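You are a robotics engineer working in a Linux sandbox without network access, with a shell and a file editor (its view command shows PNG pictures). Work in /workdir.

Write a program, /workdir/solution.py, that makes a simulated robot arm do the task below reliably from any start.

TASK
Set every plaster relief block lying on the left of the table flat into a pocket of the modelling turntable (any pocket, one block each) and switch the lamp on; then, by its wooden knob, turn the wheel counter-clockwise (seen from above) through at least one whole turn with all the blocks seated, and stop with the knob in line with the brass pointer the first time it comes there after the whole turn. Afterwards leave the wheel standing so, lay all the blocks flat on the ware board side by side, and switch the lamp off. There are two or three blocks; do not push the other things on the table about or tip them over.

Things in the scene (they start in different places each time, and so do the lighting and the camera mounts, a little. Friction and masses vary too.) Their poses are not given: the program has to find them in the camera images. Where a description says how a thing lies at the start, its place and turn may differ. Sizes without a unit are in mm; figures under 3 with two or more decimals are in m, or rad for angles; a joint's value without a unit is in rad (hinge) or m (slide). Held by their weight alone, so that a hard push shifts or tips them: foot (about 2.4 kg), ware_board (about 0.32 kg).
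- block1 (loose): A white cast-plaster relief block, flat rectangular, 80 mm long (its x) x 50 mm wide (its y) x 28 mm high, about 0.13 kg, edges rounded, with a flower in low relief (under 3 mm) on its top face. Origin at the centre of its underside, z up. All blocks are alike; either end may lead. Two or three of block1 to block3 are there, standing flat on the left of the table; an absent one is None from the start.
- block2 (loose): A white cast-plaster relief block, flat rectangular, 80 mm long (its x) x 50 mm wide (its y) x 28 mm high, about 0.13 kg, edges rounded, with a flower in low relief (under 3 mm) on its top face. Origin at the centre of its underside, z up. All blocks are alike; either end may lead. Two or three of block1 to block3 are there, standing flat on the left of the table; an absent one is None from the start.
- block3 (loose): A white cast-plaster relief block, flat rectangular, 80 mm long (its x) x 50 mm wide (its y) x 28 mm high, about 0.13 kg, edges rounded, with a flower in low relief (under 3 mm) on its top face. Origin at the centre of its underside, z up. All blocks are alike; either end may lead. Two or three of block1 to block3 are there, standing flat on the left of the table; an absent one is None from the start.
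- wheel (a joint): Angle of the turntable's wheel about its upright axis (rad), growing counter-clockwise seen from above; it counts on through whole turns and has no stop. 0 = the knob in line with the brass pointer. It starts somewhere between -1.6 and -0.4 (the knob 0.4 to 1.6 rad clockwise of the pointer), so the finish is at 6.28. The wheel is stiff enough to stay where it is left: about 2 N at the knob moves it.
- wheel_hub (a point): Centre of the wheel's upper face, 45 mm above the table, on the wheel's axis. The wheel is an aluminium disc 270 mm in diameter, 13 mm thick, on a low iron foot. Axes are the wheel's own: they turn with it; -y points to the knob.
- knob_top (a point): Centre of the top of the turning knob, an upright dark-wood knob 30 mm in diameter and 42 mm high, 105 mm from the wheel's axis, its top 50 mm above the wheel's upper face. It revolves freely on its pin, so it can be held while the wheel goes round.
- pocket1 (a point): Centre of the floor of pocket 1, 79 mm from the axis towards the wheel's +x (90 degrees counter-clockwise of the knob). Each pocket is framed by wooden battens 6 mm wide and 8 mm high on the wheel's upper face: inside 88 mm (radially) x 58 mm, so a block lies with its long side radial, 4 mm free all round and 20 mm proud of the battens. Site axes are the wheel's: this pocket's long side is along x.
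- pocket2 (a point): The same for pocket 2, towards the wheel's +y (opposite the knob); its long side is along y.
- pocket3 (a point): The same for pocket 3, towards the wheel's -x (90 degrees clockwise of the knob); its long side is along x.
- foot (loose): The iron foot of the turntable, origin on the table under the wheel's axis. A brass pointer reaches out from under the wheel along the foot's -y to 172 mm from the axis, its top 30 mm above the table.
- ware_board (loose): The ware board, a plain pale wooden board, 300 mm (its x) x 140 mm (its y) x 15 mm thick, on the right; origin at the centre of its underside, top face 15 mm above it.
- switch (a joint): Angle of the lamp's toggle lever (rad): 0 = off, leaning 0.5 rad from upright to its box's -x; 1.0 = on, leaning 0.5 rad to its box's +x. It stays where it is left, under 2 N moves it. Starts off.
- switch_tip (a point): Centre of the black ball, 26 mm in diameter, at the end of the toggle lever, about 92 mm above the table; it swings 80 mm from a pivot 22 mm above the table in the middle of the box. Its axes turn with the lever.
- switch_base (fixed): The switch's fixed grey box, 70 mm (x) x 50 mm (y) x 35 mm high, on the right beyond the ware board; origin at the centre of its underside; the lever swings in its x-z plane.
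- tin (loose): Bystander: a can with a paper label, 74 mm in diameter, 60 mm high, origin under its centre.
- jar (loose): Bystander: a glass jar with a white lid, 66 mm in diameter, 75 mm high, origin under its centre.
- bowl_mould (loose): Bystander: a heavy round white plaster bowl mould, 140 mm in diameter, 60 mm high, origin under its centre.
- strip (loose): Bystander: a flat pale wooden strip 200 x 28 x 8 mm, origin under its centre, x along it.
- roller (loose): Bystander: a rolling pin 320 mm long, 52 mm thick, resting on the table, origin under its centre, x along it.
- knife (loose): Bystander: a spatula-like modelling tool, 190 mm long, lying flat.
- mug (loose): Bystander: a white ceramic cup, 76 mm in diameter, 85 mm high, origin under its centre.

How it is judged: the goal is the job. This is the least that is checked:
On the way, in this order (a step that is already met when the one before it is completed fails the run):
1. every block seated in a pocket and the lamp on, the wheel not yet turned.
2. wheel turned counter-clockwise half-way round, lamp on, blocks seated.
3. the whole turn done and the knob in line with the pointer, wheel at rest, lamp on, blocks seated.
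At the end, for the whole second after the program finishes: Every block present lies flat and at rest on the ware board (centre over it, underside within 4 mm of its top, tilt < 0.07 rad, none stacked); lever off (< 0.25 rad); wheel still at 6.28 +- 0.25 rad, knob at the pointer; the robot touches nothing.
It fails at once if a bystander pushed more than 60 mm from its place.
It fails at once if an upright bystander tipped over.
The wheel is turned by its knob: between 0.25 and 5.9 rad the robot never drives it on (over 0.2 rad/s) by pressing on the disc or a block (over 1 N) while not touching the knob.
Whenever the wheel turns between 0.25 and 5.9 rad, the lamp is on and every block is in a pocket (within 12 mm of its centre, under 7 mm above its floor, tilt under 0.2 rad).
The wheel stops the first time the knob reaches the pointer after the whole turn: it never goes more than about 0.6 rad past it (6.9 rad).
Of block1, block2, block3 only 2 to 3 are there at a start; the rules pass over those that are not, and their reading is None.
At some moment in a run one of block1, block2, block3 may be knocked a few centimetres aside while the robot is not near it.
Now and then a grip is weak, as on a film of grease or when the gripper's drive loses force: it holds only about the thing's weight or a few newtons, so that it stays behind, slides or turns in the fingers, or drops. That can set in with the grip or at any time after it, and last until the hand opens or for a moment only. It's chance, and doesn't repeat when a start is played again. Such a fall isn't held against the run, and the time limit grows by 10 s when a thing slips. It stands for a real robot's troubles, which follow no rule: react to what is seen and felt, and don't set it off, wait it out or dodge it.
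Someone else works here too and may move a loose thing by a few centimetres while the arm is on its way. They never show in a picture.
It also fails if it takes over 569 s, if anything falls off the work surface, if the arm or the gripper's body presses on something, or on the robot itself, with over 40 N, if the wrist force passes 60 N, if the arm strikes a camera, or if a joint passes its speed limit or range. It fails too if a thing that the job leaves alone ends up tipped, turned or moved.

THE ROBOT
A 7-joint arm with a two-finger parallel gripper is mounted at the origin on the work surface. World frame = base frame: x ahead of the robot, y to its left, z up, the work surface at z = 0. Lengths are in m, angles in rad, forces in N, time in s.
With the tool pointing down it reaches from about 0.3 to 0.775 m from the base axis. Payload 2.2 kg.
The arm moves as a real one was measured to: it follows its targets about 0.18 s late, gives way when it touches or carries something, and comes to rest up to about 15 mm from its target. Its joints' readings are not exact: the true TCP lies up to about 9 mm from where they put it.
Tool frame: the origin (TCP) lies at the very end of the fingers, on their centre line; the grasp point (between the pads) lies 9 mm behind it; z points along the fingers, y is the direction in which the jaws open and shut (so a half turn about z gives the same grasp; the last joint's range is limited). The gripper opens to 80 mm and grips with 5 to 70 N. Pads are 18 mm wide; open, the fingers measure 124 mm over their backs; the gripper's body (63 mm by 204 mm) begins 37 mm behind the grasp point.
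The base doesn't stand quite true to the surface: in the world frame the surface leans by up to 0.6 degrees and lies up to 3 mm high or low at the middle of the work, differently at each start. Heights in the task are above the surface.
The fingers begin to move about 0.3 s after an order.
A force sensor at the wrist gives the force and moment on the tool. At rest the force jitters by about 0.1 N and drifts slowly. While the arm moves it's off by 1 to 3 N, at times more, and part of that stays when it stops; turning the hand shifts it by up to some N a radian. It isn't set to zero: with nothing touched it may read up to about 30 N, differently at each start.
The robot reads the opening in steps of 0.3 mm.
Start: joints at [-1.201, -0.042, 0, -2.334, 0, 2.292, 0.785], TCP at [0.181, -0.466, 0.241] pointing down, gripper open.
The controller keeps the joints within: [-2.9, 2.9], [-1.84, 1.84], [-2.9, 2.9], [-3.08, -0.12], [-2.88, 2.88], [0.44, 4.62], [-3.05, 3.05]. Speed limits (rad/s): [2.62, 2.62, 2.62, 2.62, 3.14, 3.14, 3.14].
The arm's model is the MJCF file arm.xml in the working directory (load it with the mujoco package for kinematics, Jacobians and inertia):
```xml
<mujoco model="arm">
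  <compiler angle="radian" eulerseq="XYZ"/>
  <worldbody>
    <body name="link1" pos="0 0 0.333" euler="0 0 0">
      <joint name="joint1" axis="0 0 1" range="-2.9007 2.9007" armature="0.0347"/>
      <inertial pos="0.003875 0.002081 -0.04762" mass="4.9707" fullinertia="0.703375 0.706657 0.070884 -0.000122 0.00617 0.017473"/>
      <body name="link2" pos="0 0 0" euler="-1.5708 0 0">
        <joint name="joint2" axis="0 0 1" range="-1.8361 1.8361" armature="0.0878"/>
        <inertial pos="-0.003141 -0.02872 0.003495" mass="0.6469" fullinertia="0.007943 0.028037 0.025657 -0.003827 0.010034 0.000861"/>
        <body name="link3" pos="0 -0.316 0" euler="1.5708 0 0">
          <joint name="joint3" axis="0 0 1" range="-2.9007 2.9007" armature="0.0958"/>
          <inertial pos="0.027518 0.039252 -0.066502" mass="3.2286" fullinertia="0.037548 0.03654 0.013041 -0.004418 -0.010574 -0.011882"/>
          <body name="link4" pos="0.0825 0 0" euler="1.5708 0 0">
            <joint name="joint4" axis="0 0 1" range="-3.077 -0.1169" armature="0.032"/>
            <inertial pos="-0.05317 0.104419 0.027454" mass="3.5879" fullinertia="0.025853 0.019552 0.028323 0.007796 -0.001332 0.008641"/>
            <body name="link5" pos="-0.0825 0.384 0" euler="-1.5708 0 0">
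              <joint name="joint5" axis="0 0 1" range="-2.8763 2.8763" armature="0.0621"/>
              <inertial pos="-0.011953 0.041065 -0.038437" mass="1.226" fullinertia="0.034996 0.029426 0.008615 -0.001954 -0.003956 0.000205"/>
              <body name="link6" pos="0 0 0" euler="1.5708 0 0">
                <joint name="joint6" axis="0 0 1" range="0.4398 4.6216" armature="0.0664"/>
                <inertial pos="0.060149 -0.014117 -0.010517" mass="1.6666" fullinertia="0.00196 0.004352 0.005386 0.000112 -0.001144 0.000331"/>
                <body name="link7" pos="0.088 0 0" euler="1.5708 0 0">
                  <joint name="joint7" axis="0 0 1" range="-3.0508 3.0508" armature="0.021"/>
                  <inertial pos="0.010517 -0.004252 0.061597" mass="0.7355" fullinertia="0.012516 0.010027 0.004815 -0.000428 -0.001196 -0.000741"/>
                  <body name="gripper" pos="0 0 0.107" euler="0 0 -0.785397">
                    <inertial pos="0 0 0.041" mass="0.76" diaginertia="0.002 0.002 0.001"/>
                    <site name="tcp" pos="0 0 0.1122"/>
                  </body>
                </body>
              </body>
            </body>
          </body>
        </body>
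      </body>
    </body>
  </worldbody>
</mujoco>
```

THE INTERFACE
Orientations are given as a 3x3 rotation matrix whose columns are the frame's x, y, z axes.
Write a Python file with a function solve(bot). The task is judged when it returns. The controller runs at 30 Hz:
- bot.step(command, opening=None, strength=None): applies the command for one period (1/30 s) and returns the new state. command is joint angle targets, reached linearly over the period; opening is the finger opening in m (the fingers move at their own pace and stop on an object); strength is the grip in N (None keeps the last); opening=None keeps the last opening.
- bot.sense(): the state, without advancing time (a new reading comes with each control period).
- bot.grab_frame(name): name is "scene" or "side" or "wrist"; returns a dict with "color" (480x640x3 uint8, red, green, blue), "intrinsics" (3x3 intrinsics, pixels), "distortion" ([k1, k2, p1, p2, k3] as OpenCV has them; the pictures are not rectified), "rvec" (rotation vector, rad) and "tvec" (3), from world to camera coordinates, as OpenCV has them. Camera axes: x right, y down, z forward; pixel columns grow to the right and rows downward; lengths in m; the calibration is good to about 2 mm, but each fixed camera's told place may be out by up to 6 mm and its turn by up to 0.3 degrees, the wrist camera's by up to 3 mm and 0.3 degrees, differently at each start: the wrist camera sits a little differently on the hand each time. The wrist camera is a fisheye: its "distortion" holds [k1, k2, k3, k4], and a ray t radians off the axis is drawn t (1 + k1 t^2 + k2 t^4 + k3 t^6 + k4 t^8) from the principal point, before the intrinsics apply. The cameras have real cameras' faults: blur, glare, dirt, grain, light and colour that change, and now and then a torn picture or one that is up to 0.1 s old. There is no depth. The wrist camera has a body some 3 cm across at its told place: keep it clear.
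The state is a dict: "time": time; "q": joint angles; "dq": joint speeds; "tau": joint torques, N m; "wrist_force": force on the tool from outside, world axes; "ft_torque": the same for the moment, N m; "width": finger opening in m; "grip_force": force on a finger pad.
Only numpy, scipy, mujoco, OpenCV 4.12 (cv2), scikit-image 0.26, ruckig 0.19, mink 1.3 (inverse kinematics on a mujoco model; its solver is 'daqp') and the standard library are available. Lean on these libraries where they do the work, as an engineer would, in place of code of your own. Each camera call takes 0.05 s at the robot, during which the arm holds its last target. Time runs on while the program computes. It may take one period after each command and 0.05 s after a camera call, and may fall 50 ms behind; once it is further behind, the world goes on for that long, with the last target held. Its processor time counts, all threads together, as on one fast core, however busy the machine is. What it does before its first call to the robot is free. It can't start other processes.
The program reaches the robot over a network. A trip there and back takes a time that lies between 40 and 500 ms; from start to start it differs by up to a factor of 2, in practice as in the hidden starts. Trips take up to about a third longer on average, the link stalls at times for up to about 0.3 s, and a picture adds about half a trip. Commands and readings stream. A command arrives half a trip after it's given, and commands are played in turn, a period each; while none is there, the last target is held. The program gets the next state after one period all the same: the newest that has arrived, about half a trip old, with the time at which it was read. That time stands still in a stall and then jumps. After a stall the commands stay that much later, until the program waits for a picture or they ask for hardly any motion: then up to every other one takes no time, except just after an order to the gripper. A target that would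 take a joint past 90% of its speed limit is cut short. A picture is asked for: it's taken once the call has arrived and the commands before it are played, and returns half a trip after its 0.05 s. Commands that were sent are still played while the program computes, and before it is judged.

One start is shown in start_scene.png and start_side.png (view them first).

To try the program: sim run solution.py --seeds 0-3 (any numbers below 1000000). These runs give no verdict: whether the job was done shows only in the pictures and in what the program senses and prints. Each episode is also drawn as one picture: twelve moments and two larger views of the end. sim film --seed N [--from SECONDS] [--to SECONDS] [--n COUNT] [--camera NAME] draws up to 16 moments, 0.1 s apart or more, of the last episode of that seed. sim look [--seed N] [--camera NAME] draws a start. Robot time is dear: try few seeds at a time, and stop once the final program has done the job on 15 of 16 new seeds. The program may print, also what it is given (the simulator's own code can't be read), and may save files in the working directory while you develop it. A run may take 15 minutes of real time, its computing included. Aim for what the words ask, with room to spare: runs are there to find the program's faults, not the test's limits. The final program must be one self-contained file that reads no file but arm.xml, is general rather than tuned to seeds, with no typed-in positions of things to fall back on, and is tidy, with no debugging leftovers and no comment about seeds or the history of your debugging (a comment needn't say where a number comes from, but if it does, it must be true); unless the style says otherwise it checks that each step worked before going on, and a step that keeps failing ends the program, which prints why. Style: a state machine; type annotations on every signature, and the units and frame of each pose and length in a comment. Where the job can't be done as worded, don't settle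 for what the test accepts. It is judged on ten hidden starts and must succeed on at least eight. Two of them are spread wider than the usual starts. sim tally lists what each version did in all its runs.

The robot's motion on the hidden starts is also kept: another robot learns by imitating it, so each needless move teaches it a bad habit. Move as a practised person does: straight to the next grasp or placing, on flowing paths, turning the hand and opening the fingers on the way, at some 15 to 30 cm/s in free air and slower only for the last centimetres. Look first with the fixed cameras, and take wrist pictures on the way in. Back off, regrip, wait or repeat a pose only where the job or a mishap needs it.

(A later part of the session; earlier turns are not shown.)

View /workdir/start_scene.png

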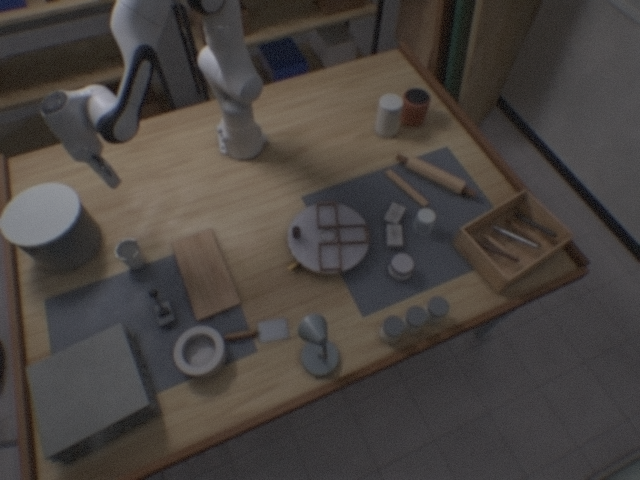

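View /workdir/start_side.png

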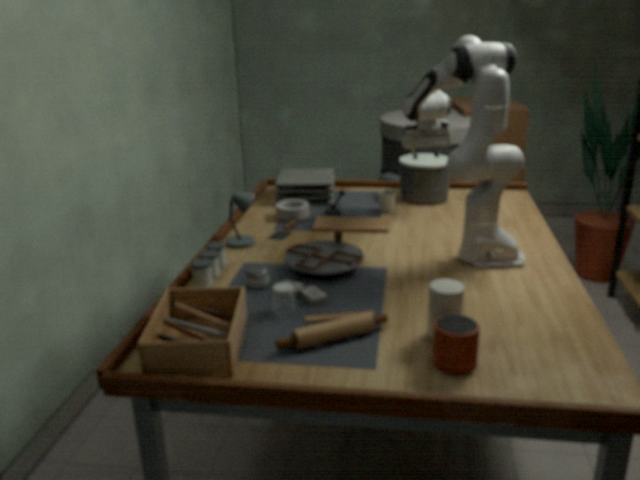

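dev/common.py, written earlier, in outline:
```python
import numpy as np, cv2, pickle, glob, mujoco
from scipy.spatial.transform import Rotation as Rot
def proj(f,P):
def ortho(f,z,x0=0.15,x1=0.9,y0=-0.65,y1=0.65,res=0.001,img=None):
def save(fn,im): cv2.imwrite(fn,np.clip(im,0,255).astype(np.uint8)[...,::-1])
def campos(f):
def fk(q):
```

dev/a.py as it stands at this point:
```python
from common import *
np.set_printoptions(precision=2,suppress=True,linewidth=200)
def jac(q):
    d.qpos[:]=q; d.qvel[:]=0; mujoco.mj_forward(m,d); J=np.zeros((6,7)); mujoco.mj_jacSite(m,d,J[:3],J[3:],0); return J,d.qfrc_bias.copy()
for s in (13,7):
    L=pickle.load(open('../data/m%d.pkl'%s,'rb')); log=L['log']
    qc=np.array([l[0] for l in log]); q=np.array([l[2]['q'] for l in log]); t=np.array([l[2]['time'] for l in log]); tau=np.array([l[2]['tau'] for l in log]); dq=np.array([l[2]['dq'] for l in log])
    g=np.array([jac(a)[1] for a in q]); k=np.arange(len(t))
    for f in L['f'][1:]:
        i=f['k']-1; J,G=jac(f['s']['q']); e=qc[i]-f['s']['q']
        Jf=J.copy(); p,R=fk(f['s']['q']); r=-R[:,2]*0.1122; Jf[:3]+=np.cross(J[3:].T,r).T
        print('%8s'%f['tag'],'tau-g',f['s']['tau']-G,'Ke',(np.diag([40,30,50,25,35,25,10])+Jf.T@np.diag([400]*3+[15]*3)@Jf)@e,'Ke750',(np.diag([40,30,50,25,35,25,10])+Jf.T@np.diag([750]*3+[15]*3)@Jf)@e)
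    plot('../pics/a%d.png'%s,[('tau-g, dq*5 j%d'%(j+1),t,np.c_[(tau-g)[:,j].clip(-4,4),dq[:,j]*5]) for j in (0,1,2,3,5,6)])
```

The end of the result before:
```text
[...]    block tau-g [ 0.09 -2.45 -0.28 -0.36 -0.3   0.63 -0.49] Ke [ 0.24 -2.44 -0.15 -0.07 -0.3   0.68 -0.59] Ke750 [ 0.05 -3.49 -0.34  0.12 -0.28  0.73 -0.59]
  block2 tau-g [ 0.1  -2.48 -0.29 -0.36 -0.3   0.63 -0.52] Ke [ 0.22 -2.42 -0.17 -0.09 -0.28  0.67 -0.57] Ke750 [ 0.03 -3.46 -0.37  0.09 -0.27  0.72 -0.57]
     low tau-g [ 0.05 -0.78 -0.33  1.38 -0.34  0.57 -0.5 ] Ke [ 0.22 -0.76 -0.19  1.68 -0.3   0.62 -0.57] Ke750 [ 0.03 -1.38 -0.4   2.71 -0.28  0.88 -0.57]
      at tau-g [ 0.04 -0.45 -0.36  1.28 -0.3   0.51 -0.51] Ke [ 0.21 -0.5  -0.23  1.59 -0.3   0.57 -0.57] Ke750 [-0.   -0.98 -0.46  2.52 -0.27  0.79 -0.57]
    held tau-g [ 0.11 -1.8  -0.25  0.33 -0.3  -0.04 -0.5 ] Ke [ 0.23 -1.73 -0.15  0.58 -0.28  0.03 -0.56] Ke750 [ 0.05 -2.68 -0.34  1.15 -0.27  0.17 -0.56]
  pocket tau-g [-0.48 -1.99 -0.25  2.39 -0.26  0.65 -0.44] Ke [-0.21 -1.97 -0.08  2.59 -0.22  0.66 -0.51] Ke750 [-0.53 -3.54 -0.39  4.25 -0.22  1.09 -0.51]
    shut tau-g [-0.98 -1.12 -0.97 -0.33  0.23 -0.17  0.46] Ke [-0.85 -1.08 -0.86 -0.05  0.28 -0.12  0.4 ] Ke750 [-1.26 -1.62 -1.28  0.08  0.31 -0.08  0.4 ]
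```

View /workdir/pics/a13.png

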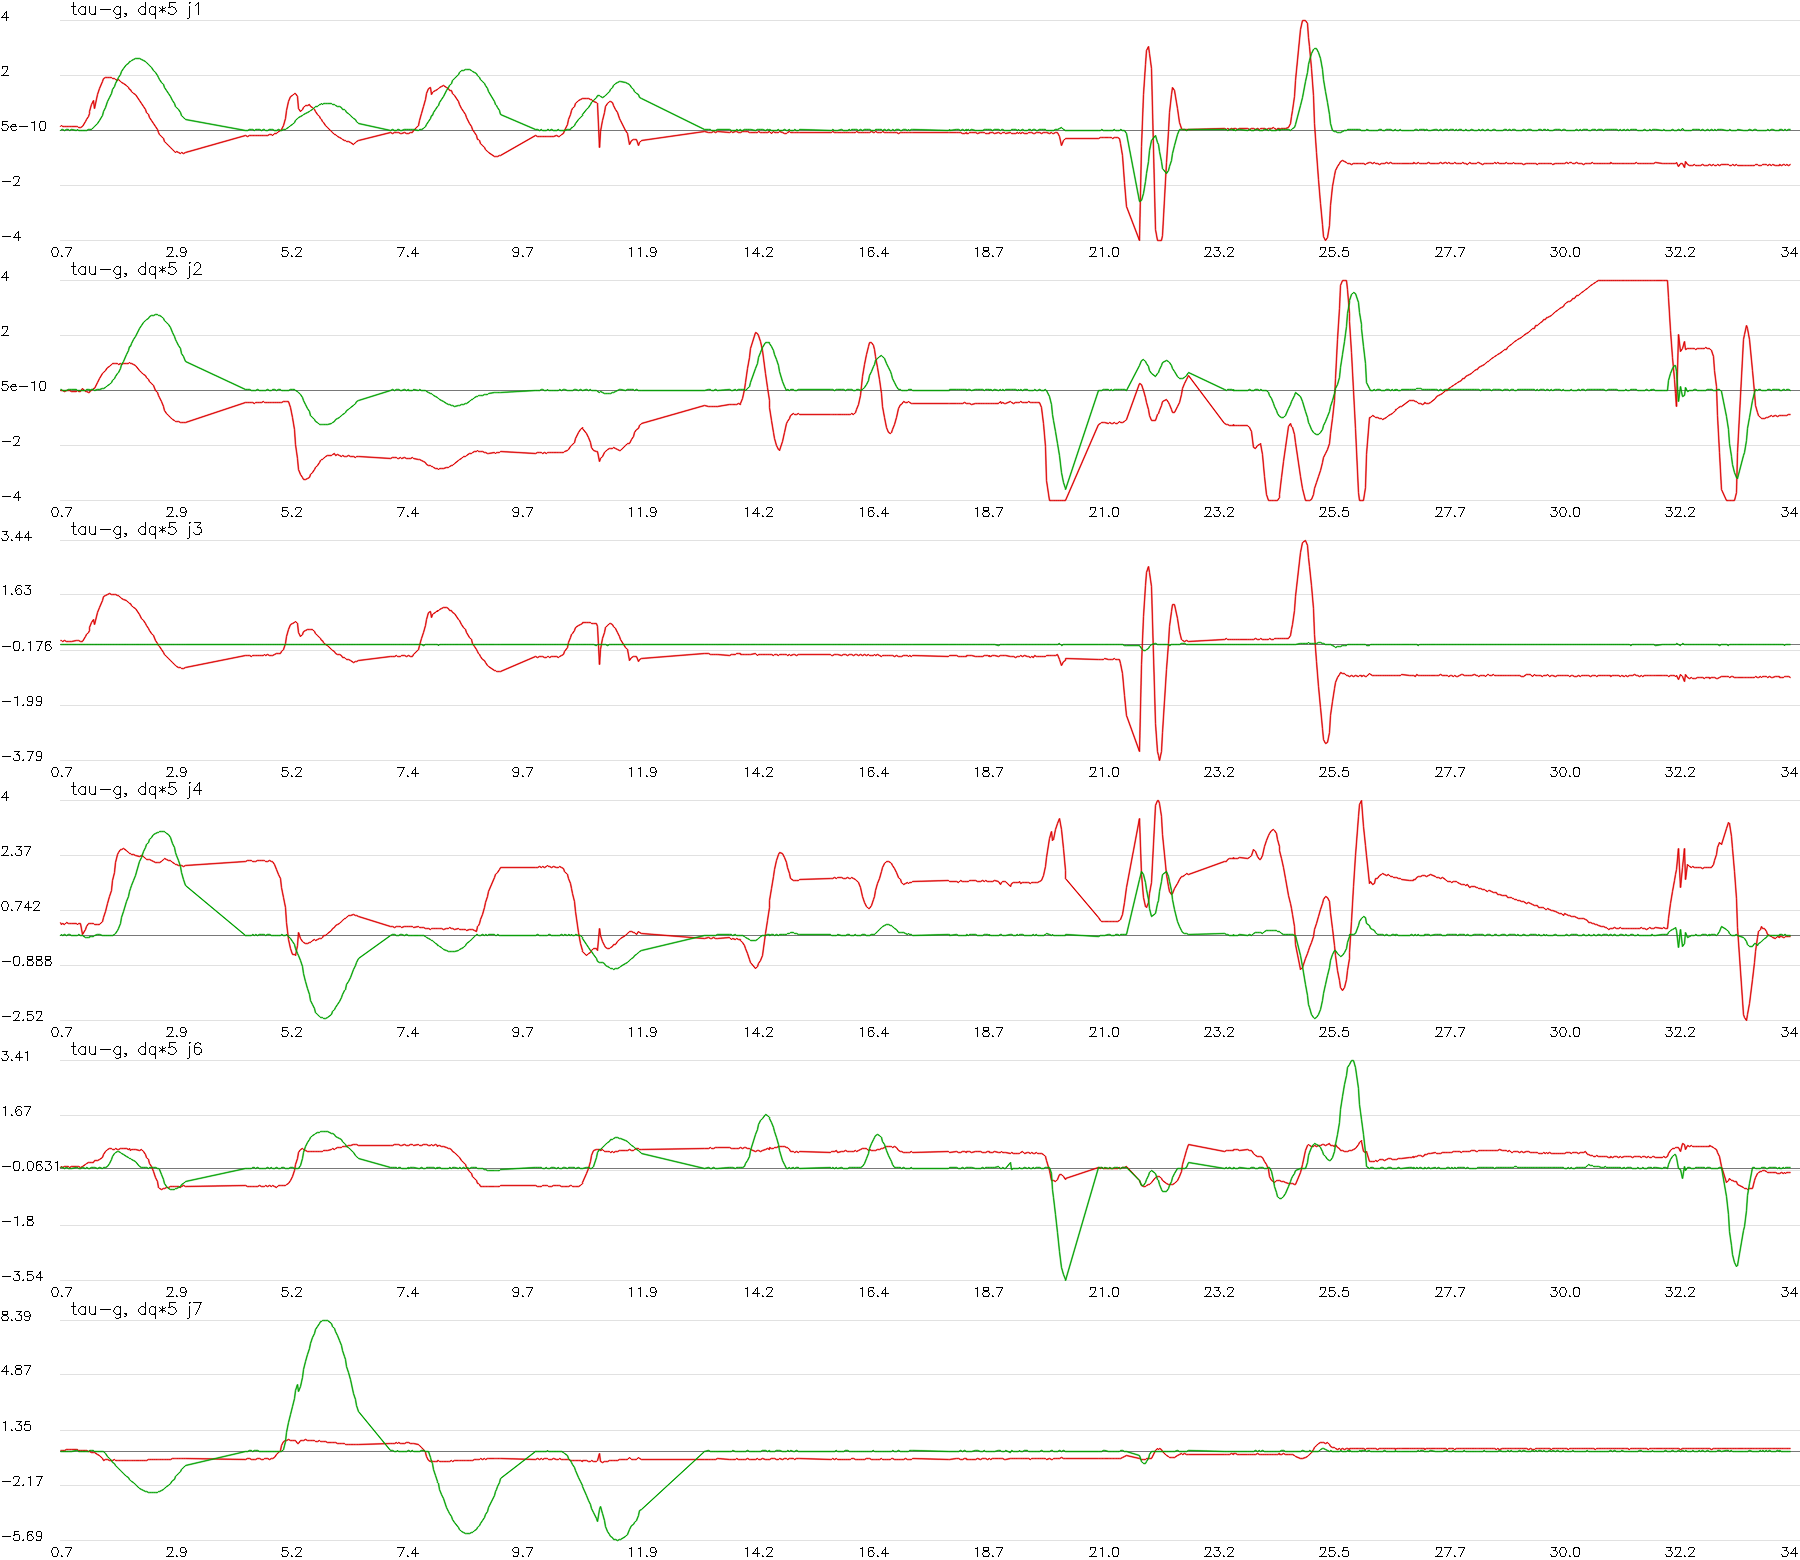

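```bash
cd /workdir/dev; cat > ident.py <<'E'
from common import *
import sys
from scipy.optimize import least_squares
np.set_printoptions(precision=3,suppress=True,linewidth=200)
def dyn(q,dq):
    d.qpos[:]=q; d.qvel[:]=dq; mujoco.mj_forward(m,d); J=np.zeros((6,7)); mujoco.mj_jacBody(m,d,J[:3],J[3:],m.body('gripper').id); M=np.zeros((7,7)); 
    for j in range(7):
        e=np.zeros(7); e[j]=1; r=np.zeros(7); mujoco.mj_mulM(m,d,r,e); M[:,j]=r
    return J,d.qfrc_bias.copy(),M
if __name__=='__main__':
  rest=[]
  for si,fn in enumerate(sys.argv[1:]):
    L=pickle.load(open(fn,'rb')); log=L['log']
    S=[l[2] for l in log]; t=np.array([s['time'] for s in S]); _,u=np.unique(t,return_index=True); S=[S[i] for i in u]; t=t[u]
    q=np.array([s['q'] for s in S]); dq=np.array([s['dq'] for s in S]); tau=np.array([s['tau'] for s in S]); w=np.array([s['width'] for s in S]); F=np.array([s['wrist_force'] for s in S])
    ddq=np.gradient(dq,t,axis=0); ok=(np.r_[1,np.diff(t)]<0.07)&(np.r_[np.diff(t),1]<0.07)&(np.array([s['grip_force'] for s in S])<0.1)&(np.linalg.norm(F-F[0],axis=1)<4)
    r=np.array([tau[i]-(lambda J,b,M:b+M@ddq[i])(*dyn(q[i],dq[i])) for i in range(len(t))])
    pan=[]
    print(fn)
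    for j in range(7):
        k=ok&(abs(dq[:,j])>0.02)&(abs(ddq).max(1)<2.5)
        if k.sum()<10: continue
        A=np.c_[np.ones(k.sum()),np.sign(dq[k,j]),dq[k,j]]
        c=least_squares(lambda c:A@c-r[k,j],np.zeros(3),loss='soft_l1',f_scale=0.05).x
        print(' j',j+1,k.sum(),'bias,fc,fv',c,'mad %.3f'%np.median(abs(A@c-r[k,j])))
        pan.append(('j%d'%(j+1),t,np.c_[r[:,j].clip(-3,3),np.c_[np.ones(len(t)),np.sign(dq[:,j])*(abs(dq[:,j])>.02),dq[:,j]]@c,ok*0.2]))
    plot('../pics/a%d.png'%si,pan)
    for f in L['f'][1:]:
        if f['s']['grip_force']<.1: rest.append((si,log[f['k']-1][0]-f['s']['q'],f['s']['tau'],*dyn(f['s']['q'],np.zeros(7))[:2]))
  def res(p):
    return np.concatenate([(np.diag(p[:7])+J.T@np.diag([p[7]]*3+[p[8]]*3)@J)@e+p[9+7*si:16+7*si]-(tau-g) for si,e,tau,J,g in rest]+[1e-3*(p[:7]-[40,30,50,25,35,25,10])])
  o=least_squares(res,np.r_[40,30,50,25,35,25,10,400,15,np.zeros(7*(len(sys.argv)-1))]); print(o.x, o.fun.std())
E
python ident.py ../data/m13.pkl ../data/m7.pkl
```

View /workdir/pics/a1.png

```text
../data/m13.pkl
 j 1 145 bias,fc,fv [-6.344  6.509  0.945] mad 0.090
 j 2 156 bias,fc,fv [-1.196  1.272  0.052] mad 0.092
 j 4 138 bias,fc,fv [1.027 0.847 0.647] mad 0.178
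 j 6 120 bias,fc,fv [ 0.016  0.594 -0.125] mad 0.023
 j 7 144 bias,fc,fv [-0.018  0.524  0.045] mad 0.020
../data/m7.pkl
 j 1 132 bias,fc,fv [ 3.235 -3.205  0.615] mad 0.117
 j 2 162 bias,fc,fv [-1.251  1.251  0.141] mad 0.086
 j 4 140 bias,fc,fv [0.913 0.819 0.941] mad 0.170
 j 6 126 bias,fc,fv [ 0.022  0.563 -0.078] mad 0.037
 j 7 128 bias,fc,fv [-0.002  0.556  0.035] mad 0.020
[ 51.435  31.028  28.053  26.417  34.978  25.722  10.558 383.617  14.071  -0.087   0.092  -0.133  -0.027  -0.025  -0.033   0.067  -0.253  -0.022  -0.257  -0.194  -0.023  -0.037   0.071] 0.050637616922425153
```

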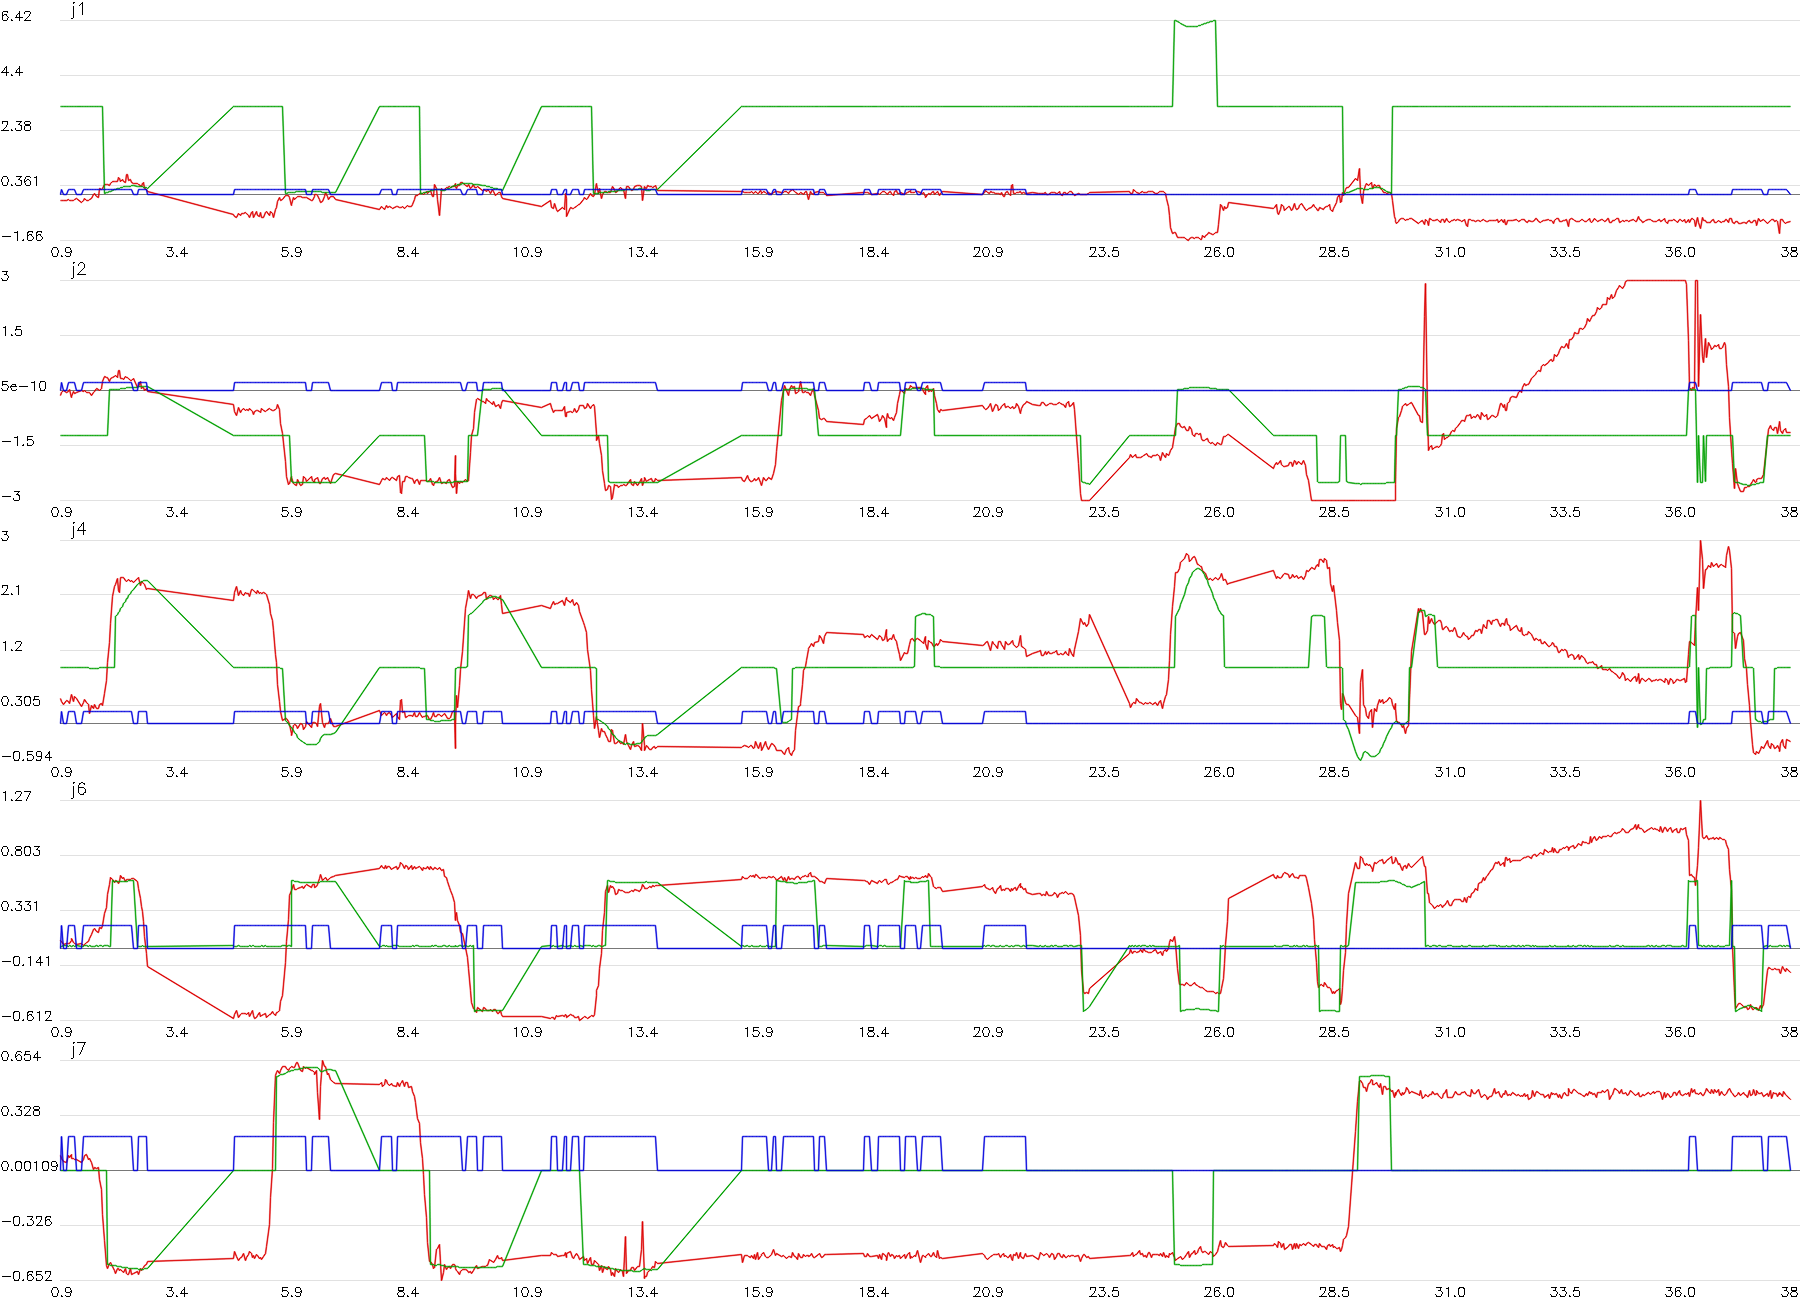

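```bash
cd /workdir/dev; cat > a.py <<'E'
from common import *
L=pickle.load(open('../data/m13.pkl','rb')); F={f['tag']:f for f in L['f']}
L7=pickle.load(open('../data/m7.pkl','rb')); F7={f['tag']:f for f in L7['f']}
def o(f,z,c,h,res):
    im=np.ascontiguousarray(ortho(f,z,c[0]-h,c[0]+h,c[1]-h,c[1]+h,res))[:600,:600].copy()
    for i in range(0,600,int(round(0.01/res))): im[i,::6]=(255,0,0); im[::6,i]=(255,0,0)
    return im
ims=[o(F['block2'],0.028,(0.465,0.19),0.06,0.0002),o(F7['block2'],0.028,(0.395,0.225),0.06,0.0002),o(F['board'],0.030,(0.55,-0.16),0.06,0.0002),
o(F['switch2'],0.035,(0.595,-0.395),0.06,0.0002),o(F7['switch2'],0.035,(0.505,-0.46),0.06,0.0002),o(F7['wheel'],0.030,(0.59,-0.08),0.06,0.0002)]
save('../pics/a.png',np.vstack([np.hstack(ims[:3]),np.hstack(ims[3:])]))
# finger silhouette on the tool plane x=+9mm
f=F['shut']; p,R=fk(f['s']['q']); Y,Z=np.meshgrid(np.arange(-0.05,0.05,0.0002),np.arange(-0.06,0.01,0.0002))
out=[]
for f in (F['shut'],F7['shut']):
    p,R=fk(f['s']['q'])
    uv=proj(f,np.stack([Y*0+0.009,Y,Z],-1)@R.T+p).astype(np.float32); im=cv2.remap(f['color'],uv[...,0],uv[...,1],cv2.INTER_CUBIC); im[::50,::5]=(255,0,0); im[::5,::50]=(255,0,0); out.append(im)
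o_=pickle.load(open('../data/s13.pkl','rb')); f=o_['f'][1]
X,Z=np.meshgrid(np.arange(0.7,0.95,0.0005),np.arange(0.2,0.025,-0.0005)); uv=proj(f,np.stack([X,X*0-0.06,Z],-1)).astype(np.float32); im=np.clip(cv2.remap(f['color'],uv[...,0],uv[...,1],cv2.INTER_CUBIC)*2.,0,255)[:350,:500]; im[::40,::5]=(255,0,0); im[::5,::40]=(255,0,0); out.append(im)
save('../pics/b.png',np.hstack([a[:350] for a in out]))
E
python a.py
```

View /workdir/pics/a.png

View /workdir/pics/b.png

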